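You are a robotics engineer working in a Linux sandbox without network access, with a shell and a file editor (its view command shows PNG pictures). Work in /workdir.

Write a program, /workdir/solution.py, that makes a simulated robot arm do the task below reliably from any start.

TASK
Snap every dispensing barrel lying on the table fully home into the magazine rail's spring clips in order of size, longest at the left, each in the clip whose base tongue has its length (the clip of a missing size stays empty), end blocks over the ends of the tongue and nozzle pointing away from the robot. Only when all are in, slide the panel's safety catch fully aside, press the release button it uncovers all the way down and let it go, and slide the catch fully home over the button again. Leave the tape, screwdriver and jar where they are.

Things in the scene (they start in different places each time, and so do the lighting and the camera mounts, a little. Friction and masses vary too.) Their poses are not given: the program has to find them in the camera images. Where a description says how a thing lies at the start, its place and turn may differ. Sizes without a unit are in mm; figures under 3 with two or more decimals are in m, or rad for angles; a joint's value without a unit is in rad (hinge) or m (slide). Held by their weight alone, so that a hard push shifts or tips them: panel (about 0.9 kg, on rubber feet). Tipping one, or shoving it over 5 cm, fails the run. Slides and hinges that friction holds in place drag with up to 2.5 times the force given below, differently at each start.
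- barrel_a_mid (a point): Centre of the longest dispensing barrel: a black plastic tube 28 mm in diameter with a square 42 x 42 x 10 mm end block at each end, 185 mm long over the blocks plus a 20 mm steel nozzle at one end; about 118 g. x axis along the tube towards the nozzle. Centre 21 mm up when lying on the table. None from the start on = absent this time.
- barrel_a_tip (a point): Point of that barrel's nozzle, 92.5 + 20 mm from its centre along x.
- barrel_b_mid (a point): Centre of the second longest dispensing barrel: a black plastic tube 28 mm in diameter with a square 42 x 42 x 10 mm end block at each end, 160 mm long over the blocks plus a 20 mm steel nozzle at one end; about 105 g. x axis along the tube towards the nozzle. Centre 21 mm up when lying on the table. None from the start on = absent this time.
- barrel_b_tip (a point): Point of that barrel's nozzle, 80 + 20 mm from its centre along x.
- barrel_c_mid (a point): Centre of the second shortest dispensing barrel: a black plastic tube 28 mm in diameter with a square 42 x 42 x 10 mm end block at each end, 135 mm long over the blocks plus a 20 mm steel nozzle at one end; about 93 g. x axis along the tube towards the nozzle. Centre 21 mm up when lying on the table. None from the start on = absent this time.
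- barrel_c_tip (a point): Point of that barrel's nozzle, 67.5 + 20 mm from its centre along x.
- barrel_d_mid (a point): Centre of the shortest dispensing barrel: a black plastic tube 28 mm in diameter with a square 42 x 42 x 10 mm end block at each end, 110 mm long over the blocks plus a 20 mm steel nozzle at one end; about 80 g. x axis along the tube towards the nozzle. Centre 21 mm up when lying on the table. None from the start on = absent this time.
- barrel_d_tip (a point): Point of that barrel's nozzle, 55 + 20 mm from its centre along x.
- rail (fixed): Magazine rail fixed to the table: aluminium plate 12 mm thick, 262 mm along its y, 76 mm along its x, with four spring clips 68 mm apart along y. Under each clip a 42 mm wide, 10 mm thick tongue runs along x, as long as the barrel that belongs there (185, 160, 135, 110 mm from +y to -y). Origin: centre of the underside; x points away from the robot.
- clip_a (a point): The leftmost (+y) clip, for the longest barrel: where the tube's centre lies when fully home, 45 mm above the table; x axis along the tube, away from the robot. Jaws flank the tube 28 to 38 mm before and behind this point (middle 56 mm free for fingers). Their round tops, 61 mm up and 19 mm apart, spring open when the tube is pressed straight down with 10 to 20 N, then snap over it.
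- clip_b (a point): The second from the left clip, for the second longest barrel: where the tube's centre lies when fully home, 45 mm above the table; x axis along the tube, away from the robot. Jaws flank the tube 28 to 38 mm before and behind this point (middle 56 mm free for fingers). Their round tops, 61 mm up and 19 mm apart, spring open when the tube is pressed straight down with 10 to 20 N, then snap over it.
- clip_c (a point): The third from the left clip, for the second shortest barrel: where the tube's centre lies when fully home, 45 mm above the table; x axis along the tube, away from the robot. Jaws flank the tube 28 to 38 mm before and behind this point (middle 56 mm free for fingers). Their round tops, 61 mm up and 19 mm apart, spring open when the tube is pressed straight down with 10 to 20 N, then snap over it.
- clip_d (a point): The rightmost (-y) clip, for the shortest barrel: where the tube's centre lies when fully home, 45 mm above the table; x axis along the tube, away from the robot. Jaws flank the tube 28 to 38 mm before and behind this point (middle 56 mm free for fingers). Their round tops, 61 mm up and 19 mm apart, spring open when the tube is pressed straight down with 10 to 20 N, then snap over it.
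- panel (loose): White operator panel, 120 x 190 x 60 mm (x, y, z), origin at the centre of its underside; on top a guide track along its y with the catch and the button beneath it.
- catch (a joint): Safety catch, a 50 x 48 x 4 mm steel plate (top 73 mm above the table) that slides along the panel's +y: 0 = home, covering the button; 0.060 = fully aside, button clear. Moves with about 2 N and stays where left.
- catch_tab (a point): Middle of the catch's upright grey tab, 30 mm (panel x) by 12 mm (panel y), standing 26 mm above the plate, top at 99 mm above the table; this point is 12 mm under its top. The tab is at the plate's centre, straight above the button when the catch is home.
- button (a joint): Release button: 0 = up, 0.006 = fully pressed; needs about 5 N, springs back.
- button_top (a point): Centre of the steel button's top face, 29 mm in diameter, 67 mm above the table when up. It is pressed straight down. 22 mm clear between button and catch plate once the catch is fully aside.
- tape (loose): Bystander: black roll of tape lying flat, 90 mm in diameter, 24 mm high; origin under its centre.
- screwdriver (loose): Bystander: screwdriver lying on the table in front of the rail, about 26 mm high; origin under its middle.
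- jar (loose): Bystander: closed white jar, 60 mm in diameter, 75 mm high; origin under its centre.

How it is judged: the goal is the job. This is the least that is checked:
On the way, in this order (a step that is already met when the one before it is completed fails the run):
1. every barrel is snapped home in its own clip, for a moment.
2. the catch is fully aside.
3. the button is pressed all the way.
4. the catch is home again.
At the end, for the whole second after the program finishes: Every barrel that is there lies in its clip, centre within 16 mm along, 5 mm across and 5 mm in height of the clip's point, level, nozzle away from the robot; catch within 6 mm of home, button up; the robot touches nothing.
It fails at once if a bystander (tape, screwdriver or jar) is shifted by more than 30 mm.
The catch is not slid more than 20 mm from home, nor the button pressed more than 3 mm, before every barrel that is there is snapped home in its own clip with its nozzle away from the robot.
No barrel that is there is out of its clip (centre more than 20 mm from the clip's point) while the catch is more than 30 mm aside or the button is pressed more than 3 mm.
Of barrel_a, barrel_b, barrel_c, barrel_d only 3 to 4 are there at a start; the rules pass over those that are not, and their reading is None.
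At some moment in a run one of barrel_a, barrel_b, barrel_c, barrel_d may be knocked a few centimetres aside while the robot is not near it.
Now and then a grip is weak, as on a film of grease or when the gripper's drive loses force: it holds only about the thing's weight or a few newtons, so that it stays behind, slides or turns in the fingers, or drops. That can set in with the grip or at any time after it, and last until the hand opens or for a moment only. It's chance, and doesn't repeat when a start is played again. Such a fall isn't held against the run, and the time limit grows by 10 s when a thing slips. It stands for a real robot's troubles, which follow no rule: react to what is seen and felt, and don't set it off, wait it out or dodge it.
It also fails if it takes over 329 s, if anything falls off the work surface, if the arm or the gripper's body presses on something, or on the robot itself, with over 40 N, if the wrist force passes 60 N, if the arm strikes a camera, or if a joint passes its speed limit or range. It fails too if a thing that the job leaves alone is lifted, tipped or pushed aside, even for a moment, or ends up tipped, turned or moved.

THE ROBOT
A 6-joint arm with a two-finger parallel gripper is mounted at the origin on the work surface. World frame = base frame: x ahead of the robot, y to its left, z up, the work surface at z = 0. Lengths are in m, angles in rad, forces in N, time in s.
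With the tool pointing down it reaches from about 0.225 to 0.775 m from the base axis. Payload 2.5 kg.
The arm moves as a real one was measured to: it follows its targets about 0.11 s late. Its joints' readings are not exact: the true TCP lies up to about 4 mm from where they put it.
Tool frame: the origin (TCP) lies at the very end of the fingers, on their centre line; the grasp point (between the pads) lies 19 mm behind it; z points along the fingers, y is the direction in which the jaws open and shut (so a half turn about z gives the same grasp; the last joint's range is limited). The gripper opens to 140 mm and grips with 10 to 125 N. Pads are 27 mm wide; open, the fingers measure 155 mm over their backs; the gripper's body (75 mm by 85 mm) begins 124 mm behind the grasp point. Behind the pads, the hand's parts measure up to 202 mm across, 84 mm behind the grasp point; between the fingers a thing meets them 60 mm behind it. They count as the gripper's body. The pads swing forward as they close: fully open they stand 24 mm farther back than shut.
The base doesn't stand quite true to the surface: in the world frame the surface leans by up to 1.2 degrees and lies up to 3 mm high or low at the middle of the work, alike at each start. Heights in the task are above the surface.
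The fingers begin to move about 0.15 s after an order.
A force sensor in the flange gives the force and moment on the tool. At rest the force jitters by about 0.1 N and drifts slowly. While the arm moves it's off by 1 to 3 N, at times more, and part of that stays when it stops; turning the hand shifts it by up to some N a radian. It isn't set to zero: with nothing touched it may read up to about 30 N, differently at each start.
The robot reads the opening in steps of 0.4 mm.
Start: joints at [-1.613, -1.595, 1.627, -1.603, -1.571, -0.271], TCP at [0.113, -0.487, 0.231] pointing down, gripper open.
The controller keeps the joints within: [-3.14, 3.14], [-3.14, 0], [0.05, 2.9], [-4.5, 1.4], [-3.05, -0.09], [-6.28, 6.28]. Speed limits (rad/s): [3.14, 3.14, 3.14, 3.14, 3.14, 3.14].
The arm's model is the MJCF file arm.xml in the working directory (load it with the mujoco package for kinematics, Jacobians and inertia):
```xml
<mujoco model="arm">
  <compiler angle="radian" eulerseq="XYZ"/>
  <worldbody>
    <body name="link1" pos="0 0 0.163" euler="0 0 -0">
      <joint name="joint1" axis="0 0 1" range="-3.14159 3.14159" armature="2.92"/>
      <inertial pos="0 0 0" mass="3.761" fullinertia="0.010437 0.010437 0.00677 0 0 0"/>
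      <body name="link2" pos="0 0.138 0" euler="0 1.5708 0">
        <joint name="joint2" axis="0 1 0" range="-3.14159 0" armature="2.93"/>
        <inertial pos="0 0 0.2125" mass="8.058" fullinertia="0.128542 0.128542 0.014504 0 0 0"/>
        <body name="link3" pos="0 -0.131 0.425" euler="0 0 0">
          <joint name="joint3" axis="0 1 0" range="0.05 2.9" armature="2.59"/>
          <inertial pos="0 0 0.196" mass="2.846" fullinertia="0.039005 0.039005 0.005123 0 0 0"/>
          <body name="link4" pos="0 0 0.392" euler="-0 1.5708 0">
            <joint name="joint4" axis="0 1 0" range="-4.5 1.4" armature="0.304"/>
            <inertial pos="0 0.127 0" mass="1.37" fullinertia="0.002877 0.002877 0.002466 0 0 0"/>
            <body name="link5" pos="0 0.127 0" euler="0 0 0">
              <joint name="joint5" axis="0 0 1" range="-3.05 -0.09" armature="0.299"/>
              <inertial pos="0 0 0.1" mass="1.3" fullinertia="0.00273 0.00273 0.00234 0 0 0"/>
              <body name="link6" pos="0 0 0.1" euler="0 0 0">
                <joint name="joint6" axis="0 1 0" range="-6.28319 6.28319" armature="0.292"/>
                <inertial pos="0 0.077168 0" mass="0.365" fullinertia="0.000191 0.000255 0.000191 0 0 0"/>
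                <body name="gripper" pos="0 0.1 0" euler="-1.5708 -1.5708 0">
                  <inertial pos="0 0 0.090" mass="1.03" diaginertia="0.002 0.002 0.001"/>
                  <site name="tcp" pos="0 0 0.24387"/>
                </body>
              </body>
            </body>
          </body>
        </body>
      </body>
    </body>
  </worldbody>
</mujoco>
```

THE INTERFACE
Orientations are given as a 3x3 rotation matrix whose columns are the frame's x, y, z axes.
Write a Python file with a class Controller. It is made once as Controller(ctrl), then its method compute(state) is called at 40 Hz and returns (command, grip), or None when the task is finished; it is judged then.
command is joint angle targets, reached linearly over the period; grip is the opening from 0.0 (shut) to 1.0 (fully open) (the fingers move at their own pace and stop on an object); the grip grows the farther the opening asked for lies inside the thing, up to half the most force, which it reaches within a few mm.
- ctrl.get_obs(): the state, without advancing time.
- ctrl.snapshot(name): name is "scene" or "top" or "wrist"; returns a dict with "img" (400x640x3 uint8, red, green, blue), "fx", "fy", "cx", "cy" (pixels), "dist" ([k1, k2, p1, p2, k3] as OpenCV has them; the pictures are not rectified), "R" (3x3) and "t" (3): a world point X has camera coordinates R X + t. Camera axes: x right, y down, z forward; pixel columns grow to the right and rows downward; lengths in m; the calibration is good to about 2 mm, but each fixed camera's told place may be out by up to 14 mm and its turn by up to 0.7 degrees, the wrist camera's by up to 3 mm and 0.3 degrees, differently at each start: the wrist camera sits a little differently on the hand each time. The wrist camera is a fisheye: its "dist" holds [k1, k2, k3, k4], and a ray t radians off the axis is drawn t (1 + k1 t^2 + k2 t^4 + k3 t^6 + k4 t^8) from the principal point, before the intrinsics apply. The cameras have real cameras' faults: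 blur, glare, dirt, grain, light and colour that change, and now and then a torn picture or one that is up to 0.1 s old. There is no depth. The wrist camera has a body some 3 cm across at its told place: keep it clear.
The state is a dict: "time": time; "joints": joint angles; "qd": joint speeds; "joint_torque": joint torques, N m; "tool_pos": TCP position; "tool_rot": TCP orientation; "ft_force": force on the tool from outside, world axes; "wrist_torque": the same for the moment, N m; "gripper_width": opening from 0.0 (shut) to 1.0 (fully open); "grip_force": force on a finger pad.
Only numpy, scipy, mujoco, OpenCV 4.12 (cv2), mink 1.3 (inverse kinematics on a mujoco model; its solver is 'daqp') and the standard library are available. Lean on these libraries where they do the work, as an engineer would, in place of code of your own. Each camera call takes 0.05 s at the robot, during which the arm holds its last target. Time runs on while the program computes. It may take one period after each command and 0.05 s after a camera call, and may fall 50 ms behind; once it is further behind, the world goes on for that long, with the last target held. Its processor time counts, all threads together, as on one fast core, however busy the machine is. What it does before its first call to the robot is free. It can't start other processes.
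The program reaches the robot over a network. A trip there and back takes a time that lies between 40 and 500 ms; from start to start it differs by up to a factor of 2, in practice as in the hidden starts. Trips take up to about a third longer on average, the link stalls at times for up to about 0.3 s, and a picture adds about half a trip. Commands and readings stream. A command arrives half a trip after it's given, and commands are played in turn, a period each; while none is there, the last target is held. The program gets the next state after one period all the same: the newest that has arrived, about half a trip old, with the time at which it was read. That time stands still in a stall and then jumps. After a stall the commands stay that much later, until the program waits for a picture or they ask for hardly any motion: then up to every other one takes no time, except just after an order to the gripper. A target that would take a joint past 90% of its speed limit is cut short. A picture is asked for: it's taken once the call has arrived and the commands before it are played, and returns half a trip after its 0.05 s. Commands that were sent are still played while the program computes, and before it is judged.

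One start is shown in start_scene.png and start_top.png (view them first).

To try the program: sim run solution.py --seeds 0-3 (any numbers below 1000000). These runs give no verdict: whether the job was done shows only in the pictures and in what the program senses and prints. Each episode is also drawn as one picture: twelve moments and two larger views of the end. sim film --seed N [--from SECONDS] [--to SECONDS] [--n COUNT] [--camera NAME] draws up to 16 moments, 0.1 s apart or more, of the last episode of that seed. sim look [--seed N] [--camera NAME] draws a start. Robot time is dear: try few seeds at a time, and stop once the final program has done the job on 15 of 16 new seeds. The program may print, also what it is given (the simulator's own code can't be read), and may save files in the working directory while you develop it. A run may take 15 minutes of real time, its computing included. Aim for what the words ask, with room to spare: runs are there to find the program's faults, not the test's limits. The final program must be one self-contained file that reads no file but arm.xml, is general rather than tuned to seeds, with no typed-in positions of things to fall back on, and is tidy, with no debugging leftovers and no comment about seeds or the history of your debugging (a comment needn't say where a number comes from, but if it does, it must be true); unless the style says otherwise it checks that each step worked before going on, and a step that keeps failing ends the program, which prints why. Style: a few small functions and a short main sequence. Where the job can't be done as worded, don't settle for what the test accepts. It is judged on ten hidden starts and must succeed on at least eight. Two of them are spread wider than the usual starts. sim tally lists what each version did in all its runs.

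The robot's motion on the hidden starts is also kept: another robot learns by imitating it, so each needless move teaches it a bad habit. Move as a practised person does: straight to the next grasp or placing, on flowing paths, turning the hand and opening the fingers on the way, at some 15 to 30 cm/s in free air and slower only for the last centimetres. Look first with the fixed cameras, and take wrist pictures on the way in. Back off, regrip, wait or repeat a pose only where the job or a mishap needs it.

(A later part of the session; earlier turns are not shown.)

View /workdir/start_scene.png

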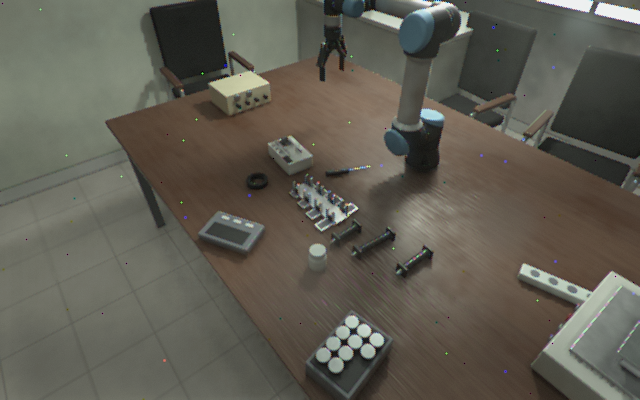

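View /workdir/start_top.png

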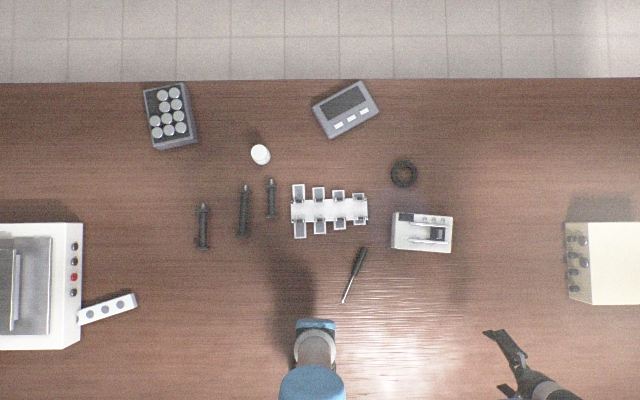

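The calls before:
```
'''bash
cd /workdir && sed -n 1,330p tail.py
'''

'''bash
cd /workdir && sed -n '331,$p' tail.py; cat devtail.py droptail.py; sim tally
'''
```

```text


# ------------------------------------------------------------------ finding the things


class Scene:
    """What is known of the things' places."""

    def __init__(self, rail, panel):
        self.rail, self.panel = at_height(rail, 0), at_height(panel, 0)
        self.rail_support = 0.0   # how much wrist-camera evidence the rail's pose rests on
        self.loose, self.seated = {}, []

    @property
    def unseated(self):
        return [name for name in LENGTHS if name not in self.seated]

    def seated_parts(self):
        return [part for name in self.seated for part in placed(clip_pose(self.rail, name), BARRELS[name].parts)]

    def rail_parts(self):
        return placed(self.rail, RAIL.parts + RAIL.clutter)

    def fixed_parts(self):
        return self.rail_parts() + placed(self.panel, PANEL.parts) + self.seated_parts()

    def add(self, name, pose):
        """Note a barrel unless one is known there. Its size and its nozzle's end are guesses until seen close up."""
        free = [other for other in self.unseated if other not in self.loose]
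        if free and not any(overlap(pose, other) for other in self.loose.values()):
            self.loose[min(free, key=lambda other: abs(LENGTHS[other] - LENGTHS[name]))] = facing_away(pose)


def overlap(pose, other):
    along, across, _ = np.abs(seen_from(pose, other))
    return along < 0.09 and across < 0.03


def facing_away(pose):
    return pose + (0, 0, 0, np.pi * (np.cos(pose[3]) < 0), 0)


def sight_barrels(view, area, names, count):
    """Yield (name, fit) for the barrels that lie flat within the area, likeliest place first."""
    for score, pose in propose(view, BARRELS["c"], area, LYING_Z, fan(0, 90, 10)[1:], count):
        if score > 0.45:
            name, fit = identify(view, pose, names)
            if name and fit.quality > 0.62 and fit.support > 0.1:
                yield name, fit


def read_fixed_camera(ctrl, camera):
    view = View(ctrl.snapshot(camera))
    rail = locate(view, RAIL, WORK_AREA, fan(0, 48))
    view = view.without(placed(rail.pose, RAIL.parts + RAIL.clutter))
    panel = locate(view, PANEL, WORK_AREA, fan(0, 72))
    view = view.without(placed(panel.pose, PANEL.parts))
    sightings = []
    for name, fit in sight_barrels(view, WORK_AREA, LENGTHS, 7):
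        sightings.append((name, fit))
        if len({name for name, fit in sightings if fit.quality > 0.72}) == len(LENGTHS):
            break
    return rail, panel, sightings


def survey(ctrl):
    """A first look with the top camera, and with the scene camera if that leaves any doubt."""
    readings = []
    for camera in ("top", "scene", "top", "scene"):
        readings.append(read_fixed_camera(ctrl, camera))
        rail = max((reading[0] for reading in readings), key=lambda fit: fit.quality)
        panel = max((reading[1] for reading in readings), key=lambda fit: fit.quality)
        scene = Scene(rail.pose, panel.pose)
        sightings = [(fit.quality, name, fit.pose + np.r_[(rail.pose - own_rail.pose)[:2], 0, 0, 0])
                     for own_rail, _, seen in readings if own_rail.quality > 0.6 for name, fit in seen]
        for quality, name, pose in sorted(sightings, key=lambda sighting: -sighting[0]):
            if quality > 0.7 or len(scene.loose) < 3:
                scene.add(name, pose)
        wanted = 4 if len(readings) == 1 else 3 if len(readings) == 2 else 1
        if min(rail.quality, panel.quality) > 0.6 and len(scene.loose) >= wanted:
            return scene
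    raise Failure("the fixed cameras do not show the rail, the panel and the barrels")


def note_overlooked_barrels(view, scene):
    known = [part for name, pose in scene.loose.items() for part in placed(pose, BARRELS[name].parts)]
    view = view.without(scene.fixed_parts() + known)
    for name, fit in sight_barrels(view, WORK_AREA, scene.unseated, 2):
        if fit.quality > 0.72 and fit.support > 0.12:
            scene.add(name, fit.pose)


def spot_lying(view, scene, name):
    """The barrel near where it was seen, or a few centimetres off if it was knocked: (its true name, fit)."""
    expected, there = scene.loose[name], None
    view = view.without(scene.fixed_parts())
    places = propose(view, BARRELS[name], around(expected, 0.08), LYING_Z, fan(expected[3], 50, 10), 3)
    for _, pose in sorted(places, key=lambda place: (place[0] < 0.45, np.linalg.norm(seen_from(expected, place[1])))):
        seen, fit = identify(view, pose, scene.unseated)
        if seen and fit.quality > 0.6 and fit.support > 0.08:
            if seen == name:
                return seen, fit
            if there is None and overlap(expected, fit.pose):
                there = seen, fit
    return there or (name, None)


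def singling_out(view, scene, name):
    """The view with the other barrels left out and the rail marked."""
    parts = scene.seated_parts()
    for other, pose in scene.loose.items():
        if other != name:
            _, pose = propose(view, BARRELS[other], around(pose, 0.04), LYING_Z, fan(pose[3], 16))[0]
            fit = refine([view], BARRELS[other], pose)
            parts += placed(fit.pose, BARRELS[other].parts) if fit.quality > 0.7 else []
    return view.without(parts).marked(scene.rail_parts(), PALE)


def resting_poses(view, pose, length):
    """Ways to rest, level or leaning with one end on the table, that all look like this pose in the view."""
    level = [(height, 0.0) for height in (LYING_Z, SEATED_Z, PERCHED_Z, PERCHED_Z + 0.02)]
    leaning = [(LYING_Z + length / 2 * abs(np.sin(pitch)), pitch) for pitch in (-0.7, -0.5, -0.3, 0.3, 0.5, 0.7)]
    for height, pitch in level + leaning:
        z = surface(pose) + height
        back, front = (view.on_plane(shifted(pose, x=x * np.cos(pitch) / np.cos(pose[4]))[None, :3], z - x * np.sin(pitch))[0]
                       for x in both(length / 2))
        yield np.r_[(back + front) / 2, z, np.arctan2(*(front - back)[::-1]), pitch]


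def axis_of(name, pose):
    return placed(pose, [box(np.linspace(*both(LENGTHS[name] / 2), 15), (0,), (0,))])[0]


def crosses_rail(scene, name, pose):
    x, y, _ = seen_from(scene.rail, axis_of(name, pose)).T
    return ((abs(y) < 0.135) & (abs(x) < 0.075 + 0.18 * y)).any()


def sunk(scene, name, pose):
    """How deep the barrel would reach into the table, the rail's plate or a seated barrel."""
    x, y, z = seen_from(scene.rail, axis_of(name, pose)).T
    floor = np.where((abs(x) < 0.038) & (abs(y) < 0.131), 0.012 + LYING_Z, LYING_Z)
    for other in scene.seated:
        floor[(abs(x) < LENGTHS[other] / 2) & (abs(y - CLIP_Y[other]) < 0.018)] = SEATED_Z + 0.02
    return (floor - z - scene.rail[2] + surface(pose)).max()


def plausible(view, name, fit):
    """Whether the fit is fair, within reach, and shows no wood where the tube should be."""
    spots = np.float32(view.pixels(axis_of(name, fit.pose)[1:-1])[None])
    redness = cv2.remap(view.channels["steel"], spots, None, cv2.INTER_LINEAR)
    wooden = (redness > np.median(view.channels["steel"][::8, ::8]) - 0.07).mean()
    return fit.quality > 0.57 and fit.support > 0.07 and wooden < 0.2 and 0.22 < np.hypot(*fit.pose[:2]) < 0.78


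def fit_resting(views, name, axis, count):
    """Fits of the likeliest ways for the barrel to rest along this axis of the first view."""
    model = BARRELS[name]
    guesses = [slide_along(views[0], model, pose) for pose in resting_poses(views[0], axis, LENGTHS[name])]
    guesses.sort(key=lambda fit: -fit.support)
    fits = [refine(views, model, guess.pose, FREE) for guess in guesses[:count]]
    return [fit for fit in fits if plausible(views[0], name, fit)]


def spot_fallen(view, scene, name, area):
    """Pose of a barrel that may rest anyhow within the area; None if it isn't seen."""
    fits, ruled_out = [], []
    for shade in ("black", "black on pale"):
        for _, axis in propose(view, TUBE._replace(shades=[shade]), area, SEATED_Z, fan(0, 90, 6)[1:], 3, 0.004):
            axis[3] += np.pi * (np.cos(axis[3] - scene.loose[name][3]) < 0)   # a short fall does not turn it round
            for turn in (-0.1, 0, 0.1):
                fits += fit_resting([view], name, axis + (0, 0, 0, turn, 0), 3)
    for fit in sorted(fits, key=lambda fit: -fit.support):
        if fit.pose[2] < surface(fit.pose) or any(overlap(pose, fit.pose) for pose in ruled_out):
            continue
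        DBG("  candidate", fit, fit.pose[2] - surface(fit.pose))
        if crosses_rail(scene, name, fit.pose):
            return fit.pose
        seen, flat = identify(view, at_height(fit.pose, LYING_Z), scene.loose)
        DBG("  flat", seen, flat)
        if seen == name and flat.quality > max(fit.quality - 0.03, 0.76):
            return at_height(flat.pose, LYING_Z)
        if seen == name or flat.quality < fit.quality - 0.03:
            return fit.pose
        ruled_out.append(flat.pose)
    return None


def triangulate(views, scene, name, pose):
    """The barrel's pose from two views, which tell its height and lean far better than one."""
    fits = [fit for fit in fit_resting(views, name, pose, None) if sunk(scene, name, fit.pose) < 0.012]
    DBG("  stereo", *sorted(fits, key=lambda fit: -fit.support)[:1])
    return max(fits, key=lambda fit: fit.support).pose if fits else raised(pose, max(sunk(scene, name, pose), 0) / 2)


def lies_flat(pose):
    return np.allclose(pose, at_height(pose, LYING_Z))


def in_full_view(view, name, pose):
    """Whether the camera is over the barrel and sees both its ends, so that its length is certain."""
    ends = placed(pose, [box(both(LENGTHS[name] / 2), both(0.01), (0.021,))])[0]
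    return not (view.marks(ends) & HIDDEN).any() and np.linalg.norm(view.eye[:2] - pose[:2]) < 0.07


def room_beside(view, pose):
    """Distance from the barrel's axis to the nearest thing that a finger could land on."""
    sideways = np.arange(0, 0.045, 0.001)
    spots = view.pixels(placed(pose, [box(np.arange(-0.016, 0.017, 0.004), np.r_[sideways, -sideways], (0.005,))])[0])
    redness = cv2.remap(view.channels["steel"], np.float32(spots.reshape(-1, len(sideways), 2)), None, cv2.INTER_LINEAR)
    tube, wood = np.median(redness[:, :10]), np.percentile(redness[:, 20:], 80)
    taken = (redness[:, 22:] < tube + 0.3 * (wood - tube)).sum(0) > 1
    return sideways[22 + taken.argmax()] if taken.any() else sideways[-1]


def spot_held(view, name, hand):
    """Fit of the barrel in the fingers, along which it may have slid."""
    model, slack = BARRELS[name], (0.005, 0.003, 0, 0.01, 0)
    centred = refine([view], model, shifted(hand, z=BITE), slack)
    slid = refine([view], model, slide_along(view, model, centred.pose).pose, slack)
    return slid if slid.quality > centred.quality + 0.05 else centred


def update_rail(view, scene):
    """Average a wrist picture's fit into the rail's pose."""
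    fit = relocate(view.without(scene.seated_parts()), RAIL, scene.rail)
    if fit.quality > 0.6:
        scene.rail_support += fit.support
        scene.rail = at_height(scene.rail + (fit.pose - scene.rail) * fit.support / scene.rail_support, 0)
    return fit


def spot_panel(view, scene):
    """Update the panel's pose and return how far aside the catch is; None if they aren't seen."""
    panel = relocate(view, PANEL, scene.panel)
    catch = max((refine([view], CATCH, shifted(panel.pose, y=BUTTON_Y + aside), (0.002, 0.005, 0, 0, 0), rounds=[WIDE])
                 for aside in np.linspace(0, CATCH_TRAVEL, 5)), key=lambda fit: fit.support)
    DBG("panel", panel, seen_from(panel.pose, catch.pose), catch.quality, catch.support)
    if min(panel.quality, catch.quality) < 0.55:
        return None
    scene.panel = at_height(panel.pose, 0)
    return seen_from(panel.pose, catch.pose)[1] - BUTTON_Y


# ------------------------------------------------------------------ moving

PERIOD = 0.025
FAST, BRISK, NEAR = 0.28, 0.20, 0.10   # m/s: across the table, up and down, the last centimetres
TURN_RATE = 1.5                        # rad/s
BLEND = np.hanning(15)[1:-1] / np.hanning(15).sum()
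BLEND_TIME = len(BLEND) * PERIOD
FULL_OPENING = 0.140
POINTING_DOWN = np.diag([1.0, -1.0, -1.0])
DOWN = np.array([0.0, 0.0, -1.0])


def offset_by(pose, vector):
    return pose + np.r_[vector, 0, 0]


def raised(pose, distance):
    return offset_by(pose, -distance * DOWN)


class Arm:
    """Moves are generators of commands. A moving average rounds their corners, so that they flow together."""

    def __init__(self, ctrl):
        self.ctrl = ctrl
        self.kinematics = mink.Configuration(mujoco.MjModel.from_xml_path("arm.xml"))
        self.tcp = mink.FrameTask("tcp", "site", position_cost=1.0, orientation_cost=1.0)
        self.forces = deque(maxlen=4)
        self.sideways, self.alignments = 0.0, []
        self.update(ctrl.get_obs())
        self.kinematics.update(self.state["joints"])
        self.opening = FULL_OPENING
        self.jump_to(self.pose)
        self.tare()

    def update(self, state):
        self.state = state
        self.forces.append(state["ft_force"])

    @property
    def pose(self):
        """The measured pose of the TCP."""
        ahead = self.state["tool_rot"][:, 0]
        told = np.r_[self.state["tool_pos"], np.arctan2(ahead[1], ahead[0]), -np.arcsin(ahead[2])]
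        return shifted(told, y=self.sideways)

    @property
    def width(self):
        return self.state["gripper_width"] * FULL_OPENING

    @property
    def stiffness(self):
        """N/m when pressing down, as touching the table at several reaches showed."""
        return 6000 / (self.target[:2] @ self.target[:2])

    def tare(self):
        self.zero = np.mean(self.forces, axis=0)

    def resistance(self, direction):
        return (self.zero - self.state["ft_force"]) @ direction

    def jump_to(self, pose):
        """Make this the target at once, dropping what is left of the path."""
        self.goal = self.target = pose
        self.trail = deque([pose] * len(BLEND), maxlen=len(BLEND))

    def align(self, error):
        """The wrist camera saw a held tube this far left of the TCP. As the fingers centre the tube, that is
        the error of the camera's mount; poses are from now on meant as the camera sees them."""
        self.alignments.append(self.sideways + error)
        change = np.median(self.alignments) - self.sideways
        self.sideways += change
        self.jump_to(shifted(self.target, y=change))

    def command(self):
        self.trail.append(self.goal)
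        self.target = BLEND @ np.array(self.trail)
        turn = mink.SO3.from_matrix(rotation(self.target) @ POINTING_DOWN)
        self.tcp.set_target(mink.SE3.from_rotation_and_translation(turn, shifted(self.target, y=-self.sideways)[:3]))
        for _ in range(2):
            step = mink.solve_ik(self.kinematics, [self.tcp], 1.0, "daqp", damping=1e-5)
            self.kinematics.integrate_inplace(step, 1.0)
        return self.kinematics.q.copy(), self.opening / FULL_OPENING

    def move(self, pose, speed, unless=lambda: False):
        """Head straight for the pose, unless the condition arises; the next move blends into this one."""
```

```text
        start, change = self.goal, pose - self.goal
        change[3] = wrap(change[3])
        if abs(start[3] + change[3]) > 4:   # the long way round, to stay within the last joint's range
            change[3] -= 2 * np.pi * np.sign(change[3])
        seconds = max(np.linalg.norm(change[:3]) / speed, np.abs(change[3:]).max() / TURN_RATE)
        for share in np.linspace(0, 1, int(seconds / PERIOD) + 2)[1:]:
            if unless():
                return
            self.goal = start + share * change
            yield self.command()

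    def travel(self, pose, unless=lambda: False):
        """Cross the table, bending round the arm's own base if need be."""
        path = np.linspace(self.goal, pose, 21)
        path[:, 3] = self.goal[3] + np.linspace(0, wrap(pose[3] - self.goal[3]), 21)
        reach = np.hypot(path[:, 0], path[:, 1])
        if reach.min() < min(0.3, reach[0], reach[-1]) - 0.01:
            via = path[reach.argmin()]
            via[:2] *= 0.32 / reach.min()
            yield from self.move(via, FAST, unless)
        yield from self.move(pose, FAST, unless)

    def hold(self, seconds, until=lambda: False):
        for _ in range(round(seconds / PERIOD)):
            if until():
                return
            yield self.command()

    def ease_in(self, pose, direction, speed, approach=NEAR):
        """Reach the pose heading along the direction, slowed to the speed at which creep() goes on."""
        overrun = direction * speed * BLEND_TIME / 2
        yield from self.move(offset_by(pose, -overrun), approach)
        yield from self.move(offset_by(pose, overrun), speed)

    def creep(self, direction, speed, force=None):
        """One unblended step. Given a force, the target never leads the arm by more than would exert it,
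        which bounds the force on a hard stop however late the readings are."""
        step = speed * PERIOD
        if force:
            step = np.clip(force / self.stiffness - (self.target - self.pose)[:3] @ direction, 0, step)
        self.jump_to(offset_by(self.target, step * direction))
        return self.command()

    def lean(self, force):
        """Press with this force on what the hand has come down on."""
        self.jump_to(np.r_[self.target[:2], self.pose[2] - force / self.stiffness, self.target[3:]])

    def feel_down(self, z):
        """Lower gently to the height z; False if something is in the way."""
        yield from self.hold(BLEND_TIME + 0.2)
        self.tare()
        for _ in range(int(15 / PERIOD)):
            if self.target[2] <= z:
                return True
            if self.resistance(DOWN) > 15:
                break
            yield self.creep(DOWN, 0.02, force=40)
        self.lean(0)
        return False

    def look(self):
        """Come to rest and take a wrist picture."""
        yield from self.hold(BLEND_TIME + 0.1)
        view = View(self.ctrl.snapshot("wrist"))
        for _ in range(self.forces.maxlen):
            self.update(self.ctrl.get_obs())
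        self.tare()
        return view.without(hand_parts(self.pose, self.width))


class HardStop:
    """Tells a hard stop under the hand from a spring by how steeply the force rises."""

    def __init__(self, arm):
        self.arm, self.history = arm, []

    def felt(self):
        z, force = self.arm.pose[2], self.arm.resistance(DOWN)
        self.history.append((z, force))
        return force - min(earlier for height, earlier in self.history if height < z + 0.0008) > 6


# ------------------------------------------------------------------ the barrels

TRAVEL_Z, CLEAR_Z = 0.108, 0.088   # fingertip heights: crossing the table, and just clear of the jar and the rail
STAND_OFF = 0.055                  # with the hand this far short of a thing, the wrist camera is above it
JAW_GAP, SQUEEZE = 0.054, 0.018    # openings asked for to pass over a tube and to grip it
TRIES = 6


def vantage(pose, height=TRAVEL_Z):
    return at_height(shifted(at_height(pose, 0), x=-STAND_OFF), height)


def over_own_clip(scene, name, pose):
    """Whether the barrel lies in or on its clip so that it only needs pressing down."""
    clip = clip_pose(scene.rail, name)
    along, across, above = seen_from(clip, pose)
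    play = min(0.010, LENGTHS[name] / 2 - 0.049)   # before an end block would come down on a jaw
    return abs(along) < play and abs(across) < 0.007 and above < 0.04 and abs(wrap(pose[3] - clip[3])) < 0.15


def find_lying(arm, scene, name):
    """Go over a barrel that should lie flat and measure it: (true name, view); no view if it isn't there."""
    for _ in range(3):
        yield from arm.travel(vantage(scene.loose[name]))
        view = yield from arm.look()
        seen, fit = spot_lying(view, scene, name)
        DBG("lying", name, seen, fit)
        if fit is None:
            break
        if seen in scene.loose:
            scene.loose[name] = scene.loose[seen]
        else:
            del scene.loose[name]
        name, scene.loose[seen] = seen, at_height(fit.pose, LYING_Z)
        if in_full_view(view, name, fit.pose):
            if len(scene.loose) < len(scene.unseated):
                note_overlooked_barrels(view, scene)
            return name, view
    return name, None


def find_fallen(arm, scene, name):
    """Look for a barrel after a mishap, from ever higher up, and go over it; returns that view or None."""
    height, reach = 0.12, 0.12
    arm.opening = JAW_GAP
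    for _ in range(TRIES):
        yield from arm.travel(vantage(scene.loose[name], height))
        view = yield from arm.look()
        above = singling_out(view, scene, name)
        pose = spot_fallen(above, scene, name, around(scene.loose[name], reach))
        DBG("fallen", name, pose)
        if pose is None:
            scene.loose[name] = facing_away(scene.loose[name])
            height, reach = min(height + 0.08, 0.28), reach + 0.08
            continue
        scene.loose[name] = pose
        if height > 0.12 or not in_full_view(view, name, pose):
            height, reach = 0.12, 0.06
            continue
        if not lies_flat(pose) and not over_own_clip(scene, name, pose):
            yield from arm.move(at_height(shifted(arm.goal, y=-0.07), 0.14), BRISK)
            beside = singling_out((yield from arm.look()), scene, name)
            scene.loose[name] = triangulate([above, beside], scene, name, pose)
        return view
    return None


def grasp(arm, pose, room):
    """Take the barrel here, feeling the way down if it is raised or hemmed in; says whether it is held."""
    hand, gap = shifted(pose, z=-BITE), np.clip(2 * (room - 0.012), 0.040, JAW_GAP)
    arm.opening = gap
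    yield from arm.move(raised(hand, 0.055 if lies_flat(pose) else 0.07), BRISK)
    if room > 0.032 and lies_flat(pose):
        yield from arm.move(hand, 1.3 * NEAR)
        yield from arm.hold(BLEND_TIME - 0.1)
    else:
        yield from arm.move(raised(hand, 0.037 if lies_flat(pose) else 0.05), NEAR)
        yield from arm.feel_down(hand[2])
    for _ in range(2):
        arm.opening = SQUEEZE
        yield from arm.hold(1.0, until=lambda: arm.state["grip_force"] > 40)
        DBG("grip", arm.width, arm.state["grip_force"], room)
        if arm.state["grip_force"] > 20:
            return SQUEEZE + 0.003 < arm.width < 0.034
        arm.opening = gap
        yield from arm.hold(0.6)
    return False


def dropped(arm):
    return arm.width < SQUEEZE + 0.002


def let_go(arm):
    """Open the fingers and lift them clear."""
    arm.opening = JAW_GAP
    yield from arm.hold(0.6, until=lambda: arm.width > 0.031)
    yield from arm.move(at_height(arm.goal, max(CLEAR_Z, arm.goal[2] + 0.03)), BRISK)


def put_down(arm, place):
    """Lay a badly held barrel back on the table."""
    yield from arm.move(at_height(arm.goal, 0.14), BRISK)
    yield from arm.travel(at_height(place, 0.14))
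    yield from arm.move(at_height(place, 0.06), NEAR)
    yield from arm.feel_down(surface(place) + LYING_Z - BITE + 0.002)
    yield from let_go(arm)


def press_home(arm, home, clearance, careful):
    """Press the barrel through the jaws, from this far above the TCP's home pose; says whether it bottomed there."""
    speed, stop = 0.028, HardStop(arm)
    yield from arm.move(raised(home, clearance + 0.02), BRISK)
    yield from arm.ease_in(raised(home, clearance), DOWN, speed)
    bottom, bottomed = None, False
    for _ in range(int(15 / PERIOD)):
        force, above = arm.resistance(DOWN), arm.pose[2] - home[2]
        if bottom is None and force > 4:   # met early if the barrel has slid down the fingers
            bottom = max(above - SNAP_TRAVEL, 0.0)
        bottomed = stop.felt() and above < (bottom or 0.0) + 0.008
        if bottomed or force > 28 or above < -0.003 or arm.opening == SQUEEZE and dropped(arm):
            break
        near_bottom = arm.target[2] - home[2] < (bottom or 0.0) + 0.002
        yield arm.creep(DOWN, speed, 30 if near_bottom else 42 if careful else None)
    DBG("press", bottomed, "force", force, "bottom", bottom, "at", above)
    arm.lean(0)
    return bottomed and above < 0.003


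def press_with_fingertips(arm, scene, name):
    """Finish a barrel that lies in or on its clip by pressing on top of its tube."""
    arm.opening = 0.0
    home = raised(clip_pose(scene.rail, name), 0.014)
    pressed = yield from press_home(arm, home, 0.032, careful=True)
    yield from arm.move(at_height(home, TRAVEL_Z), BRISK)
    arm.opening = JAW_GAP
    return pressed


def carry(arm, scene, name):
    """Bring the held barrel up to its clip and return its fit in the fingers; None if it is lost on the way."""
    yield from arm.move(at_height(arm.goal, max(CLEAR_Z + 0.01, arm.goal[2] + 0.03)), BRISK)
    yield from arm.travel(vantage(clip_pose(scene.rail, name)), unless=lambda: dropped(arm))
    for _ in range(3):
        view = None if dropped(arm) else (yield from arm.look())
        if dropped(arm):
            return None
        wide = [part * (1.05, 1.25, 1) for part in BARRELS[name].parts]
        fit = update_rail(view.without(placed(shifted(arm.pose, z=BITE), wide)), scene)
        held = spot_held(view.marked(scene.rail_parts(), PALE), name, arm.pose)
        DBG("held", seen_from(arm.pose, held.pose), held.pose[3:] - arm.pose[3:], held.quality, "rail", fit)
        if scene.rail_support:
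            return held
        yield from arm.move(shifted(arm.goal, x=-0.02, y=0.03, z=0.02), BRISK)
    raise Failure("the wrist camera does not show the rail")


def pick_and_place(arm, scene, name, view, spare_place):
    """One go at taking the barrel to its clip; says whether it is home, and if not notes where to look."""
    pose, clip = scene.loose[name], clip_pose(scene.rail, name)
    along, across, _ = seen_from(scene.rail, pose)
    if abs(along) < 0.06 and abs(across) < 0.15 and abs(np.cos(pose[3] - clip[3])) > 0.7:
        pose = shifted(pose, x=-np.clip(along, -0.025, 0.025) * np.cos(pose[3] - clip[3]))   # between the jaws
    if not (yield from grasp(arm, pose, room_beside(view, pose))):
        print(f"No grip on barrel {name}.")
        yield from let_go(arm)
        return False
    held = yield from carry(arm, scene, name)
    if held is None:
        print(f"Barrel {name} slipped from the fingers.")
        scene.loose[name] = at_height(arm.pose, LYING_Z)
        return False
    seen = held.quality > 0.55
    ahead, left, _ = seen_from(arm.pose, held.pose) if seen else np.zeros(3)
    if abs(ahead) > 0.008 or not lies_flat(pose) and np.cos(pose[3] - clip[3]) < 0.5:
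        print(f"Barrel {name} may sit badly in the fingers.")
        yield from put_down(arm, spare_place)
        scene.loose[name] = spare_place
        return False
    sure = seen and lies_flat(pose) and abs(ahead) < 0.005
    if sure:
        arm.align(left)
    scene.loose[name] = clip = clip_pose(scene.rail, name)
    home = yield from press_home(arm, shifted(clip, x=-ahead, z=-BITE), 0.032 if sure else 0.05, careful=not sure)
    yield from let_go(arm)
    if not home:
        print(f"Barrel {name} did not bottom where it should.")
    return home


def load_barrel(arm, scene, name):
    """Get one barrel home, looking for it afresh after every mishap."""
    name, view = yield from find_lying(arm, scene, name)
    view = view or (yield from find_fallen(arm, scene, name))
    if view is None and len(scene.loose) == len(scene.unseated):
        print(f"What looked like a fourth barrel, {name}, is none.")
        del scene.loose[name]
        return
    spare_place, only_press = scene.loose[name], False
    for _ in range(TRIES):
        if view is None:
            raise Failure(f"barrel {name} cannot be found")
        only_press = not only_press and over_own_clip(scene, name, scene.loose[name])
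        if (yield from press_with_fingertips(arm, scene, name) if only_press
                else pick_and_place(arm, scene, name, view, spare_place)):
            del scene.loose[name]
            scene.seated.append(name)
            return
        view = yield from find_fallen(arm, scene, name)
    raise Failure(f"barrel {name} is still not home after {TRIES} tries")


# ------------------------------------------------------------------ the panel

OVER_TAB_Z = 0.112   # fingertip height that clears the tab
BESIDE_TAB = 0.022   # from the tab's middle to where the shut fingers come down on the plate


def over_button(scene, aside=0.0, height=0.0):
    return at_height(shifted(scene.panel, y=BUTTON_Y + aside), height)


def read_catch(arm, scene):
    """How far aside the catch is, seen from here or failing that from higher up."""
    for _ in range(3):
        aside = spot_panel((yield from arm.look()), scene)
        if aside is not None:
            return aside
        yield from arm.move(shifted(arm.goal, z=0.03), BRISK)
        yield from arm.move(shifted(arm.goal, x=-0.025), BRISK)
    raise Failure("the wrist camera does not show the panel and its catch")


def slide_catch(arm, scene, start, end):
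    """Slide the catch to its stop with the shut fingers on its plate, behind the tab. They lean on the plate
    because the catch may drag harder than the panel's feet hold."""
    side = np.sign(end - start)
    direction = side * rotation(scene.panel)[:, 1]
    behind = over_button(scene, start - side * BESIDE_TAB)
    yield from arm.move(at_height(behind, OVER_TAB_Z), BRISK)
    yield from arm.ease_in(at_height(behind, PLATE_Z + 0.004), DOWN, 0.012)
    while arm.resistance(DOWN) < 5:
        if arm.target[2] < behind[2] + PLATE_Z - 0.005:
            yield from arm.move(at_height(behind, OVER_TAB_Z), NEAR)
            return
        yield arm.creep(DOWN, 0.012, force=25)
    DBG("plate", arm.pose[2] - behind[2])
    arm.lean(10)
    stop = at_height(over_button(scene, end - side * BESIDE_TAB), arm.target[2] - behind[2])
    direction = (stop - arm.target)[:3] / np.linalg.norm((stop - arm.target)[:3]) if abs(end - start) > 0.01 else direction
    yield from arm.ease_in(offset_by(stop, -0.002 * direction), direction, 0.015, approach=0.07)
    drag = np.mean([(arm.zero - force) @ direction for force in arm.forces])
    DBG("slid", drag, arm.resistance(DOWN))
    for beyond in np.arange(-0.002, 0.014, 0.015 * PERIOD):
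        if beyond > 0.002 and arm.resistance(direction) > drag + 3:
            break
        yield arm.creep(direction, 0.015)
    DBG("stop", beyond, arm.resistance(direction), arm.resistance(DOWN))
    yield from arm.move(raised(arm.goal, 0.008), 0.06)


def press_button(arm, scene):
    """Press the button until it bottoms and let it go; says whether it went all the way down."""
    top, stop = over_button(scene, height=BUTTON_Z), HardStop(arm)
    yield from arm.move(at_height(top, arm.goal[2] - top[2] + BUTTON_Z), NEAR)
    yield from arm.ease_in(raised(top, -0.001), DOWN, 0.015)
    for _ in range(int(8 / PERIOD)):
        bottomed = stop.felt() and arm.resistance(DOWN) > 11
        if bottomed or arm.resistance(DOWN) > 22 or arm.target[2] < top[2] - BUTTON_TRAVEL - 0.006:
            break
        yield arm.creep(DOWN, 0.015, force=28)
    depth = top[2] - arm.pose[2]
    DBG("button", bottomed, depth, arm.resistance(DOWN))
    yield from arm.move(at_height(arm.goal, OVER_TAB_Z), NEAR)
    return bottomed and depth > BUTTON_TRAVEL - 0.004


def work_panel(arm, scene, aside):
    for _ in range(3):
        yield from slide_catch(arm, scene, min(aside, CATCH_TRAVEL - 0.005), CATCH_TRAVEL)
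        yield from arm.move(over_button(scene, height=PLATE_Z + 0.008), NEAR)
        aside = yield from read_catch(arm, scene)
        if aside > CATCH_TRAVEL - 0.005:
            break
        yield from arm.move(at_height(arm.goal, OVER_TAB_Z), BRISK)
    else:
        raise Failure("the catch will not slide fully aside")
    for _ in range(3):
        if (yield from press_button(arm, scene)):
            break
    else:
        raise Failure("the button will not go all the way down")
    aside = CATCH_TRAVEL
    for _ in range(3):
        yield from slide_catch(arm, scene, aside, 0.0)
        yield from arm.move(at_height(arm.goal, OVER_TAB_Z), NEAR)
        aside = yield from read_catch(arm, scene)
        if aside < 0.004:
            return
    raise Failure("the catch will not slide home")


def job(arm):
    scene = survey(arm.ctrl)
    DBG(scene.rail, scene.panel, scene.loose)
    arm.opening = JAW_GAP
    while scene.loose:
        yield from load_barrel(arm, scene, min(scene.loose))
    arm.opening = 0.0
    yield from arm.move(at_height(arm.goal, TRAVEL_Z), BRISK)
    yield from arm.travel(vantage(over_button(scene), 0.125))
    aside = yield from read_catch(arm, scene)
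    yield from work_panel(arm, scene, aside)
    print("Done: barrels", ", ".join(scene.seated), "are home, the button was pressed and the catch is shut.")


class Controller:
    def __init__(self, ctrl):
        self.arm = Arm(ctrl)
        self.steps = job(self.arm)

    def compute(self, state):
        self.arm.update(state)
        try:
            return next(self.steps, None)
        except Failure as reason:
            print("Stopped:", reason)
            return None


# ---- development logging
import pickle as _pk, time as _tm, hashlib as _hl
np.set_printoptions(precision=4, suppress=True, linewidth=170)
_Base = Controller
class _Ctrl:
    def __init__(s, c): s.c = c; s.shots = []
    def get_obs(s): return s.c.get_obs()
    def snapshot(s, n):
        p = s.c.snapshot(n); q = dict(p); q['name'] = n; q['st'] = s.c.get_obs(); s.shots.append(q); return p
class Controller(_Base):
    def __init__(s, ctrl):
        s.cc = _Ctrl(ctrl); s.log = []; s.fn = 'data/run_%d.pkl' % int(_tm.time() * 1e6 % 1e12); s.n = 0
        print(s.fn); s.f = open(s.fn, 'wb'); super().__init__(s.cc)
    def compute(s, st):
        r = super().compute(st)
        while _extra: _pk.dump(_extra.pop(0), s.f)
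        while s.cc.shots: _pk.dump(('shot', s.cc.shots.pop(0)), s.f)
        _pk.dump(('log', (st, s.arm.target.copy(), s.arm.opening)), s.f); s.f.flush()
        return r
_now = [0]
def DBG(*a):
    f = lambda x: 'Fit(%s q%.2f s%.3f)' % x if isinstance(x, Fit) else '%.4f' % x if isinstance(x, float) else x
    print('%.1f' % _now[0], *map(f, a))
_upd = Arm.update
def _update(s, st): _now[0] = st['time']; _upd(s, st)
Arm.update = _update
_sf = spot_fallen
def spot_fallen(view, scene, name, area):
    _extra.append(('fallen', dict(t=_now[0], n=1, scene=copy.deepcopy(scene.__dict__), name=name, area=area)))
    return _sf(view, scene, name, area)
_tr = triangulate
def triangulate(views, scene, name, pose):
    _extra.append(('fallen', dict(t=_now[0], n=2, scene=copy.deepcopy(scene.__dict__), name=name, area=around(pose, .03))))
    return _tr(views, scene, name, pose)
_extra = []

# ---- induced drops, to exercise the recovery: first carry of each barrel, at a given distance from its clip's vantage
_carry = carry; _done = set(); _inj = {'n': 0}
DROP = DROPSPEC
def carry(arm, scene, name):
    g = _carry(arm, scene, name)
    while True:
        try: c = next(g)
        except StopIteration as e: return e.value
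        if name in DROP and name not in _done and arm.target[2] > .07 and np.linalg.norm((arm.target - vantage(clip_pose(scene.rail, name)))[:2]) < DROP[name]:
            _done.add(name); _inj['n'] = 12; DBG('INJECT drop', name)
        yield c
_cmd = Arm.command
def _command(s):
    q, g = _cmd(s)
    if _inj['n'] > 0: _inj['n'] -= 1; g = .032 / .14
    return q, g
Arm.command = _command
version 1, probe0.py: 1 runs, on seeds 0; peak wrist force 0 N, highest fall 0 mm, largest shift of a thing to be left alone 0 mm
version 2, probe1.py: 2 runs, on seeds 0-1; peak wrist force 2 N, highest fall 0 mm, largest shift of a thing to be left alone 0 mm
version 3, probe2.py: 8 runs, on seeds 11-13,20,22-23,31-32; peak wrist force 2 N, highest fall 0 mm, largest shift of a thing to be left alone 0 mm
version 4, probe3.py: 2 runs, on seeds 13,32; peak wrist force 61 N, highest fall 0 mm, largest shift of a thing to be left alone 0 mm
version 5, probe3.py: 1 runs, on seeds 32; peak wrist force 18 N, highest fall 0 mm, largest shift of a thing to be left alone 0 mm
version 6, dev.py: 1 runs, on seeds 13; peak wrist force 60 N, highest fall 0 mm, largest shift of a thing to be left alone 0 mm
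version 7, dev.py: 1 runs, on seeds 13; peak wrist force 16 N, highest fall 0 mm, largest shift of a thing to be left alone 0 mm
version 8, dev.py: 2 runs, on seeds 11-12; peak wrist force 22 N, highest fall 0 mm, largest shift of a thing to be left alone 0 mm
version 9, dev.py: 4 runs, on seeds 0-3; peak wrist force 22 N, highest fall 0 mm, largest shift of a thing to be left alone 0 mm
version 10, drop.py: 2 runs, on seeds 4-5; peak wrist force 20 N, highest fall 73 mm, largest shift of a thing to be left alone 0 mm
version 11, drop.py: 2 runs, on seeds 5-6; peak wrist force 62 N, highest fall 64 mm, largest shift of a thing to be left alone 0 mm
version 12, drop.py: 2 runs, on seeds 6-7; peak wrist force 32 N, highest fall 69 mm, largest shift of a thing to be left alone 9 mm
The program as it stands hasn't run.
```

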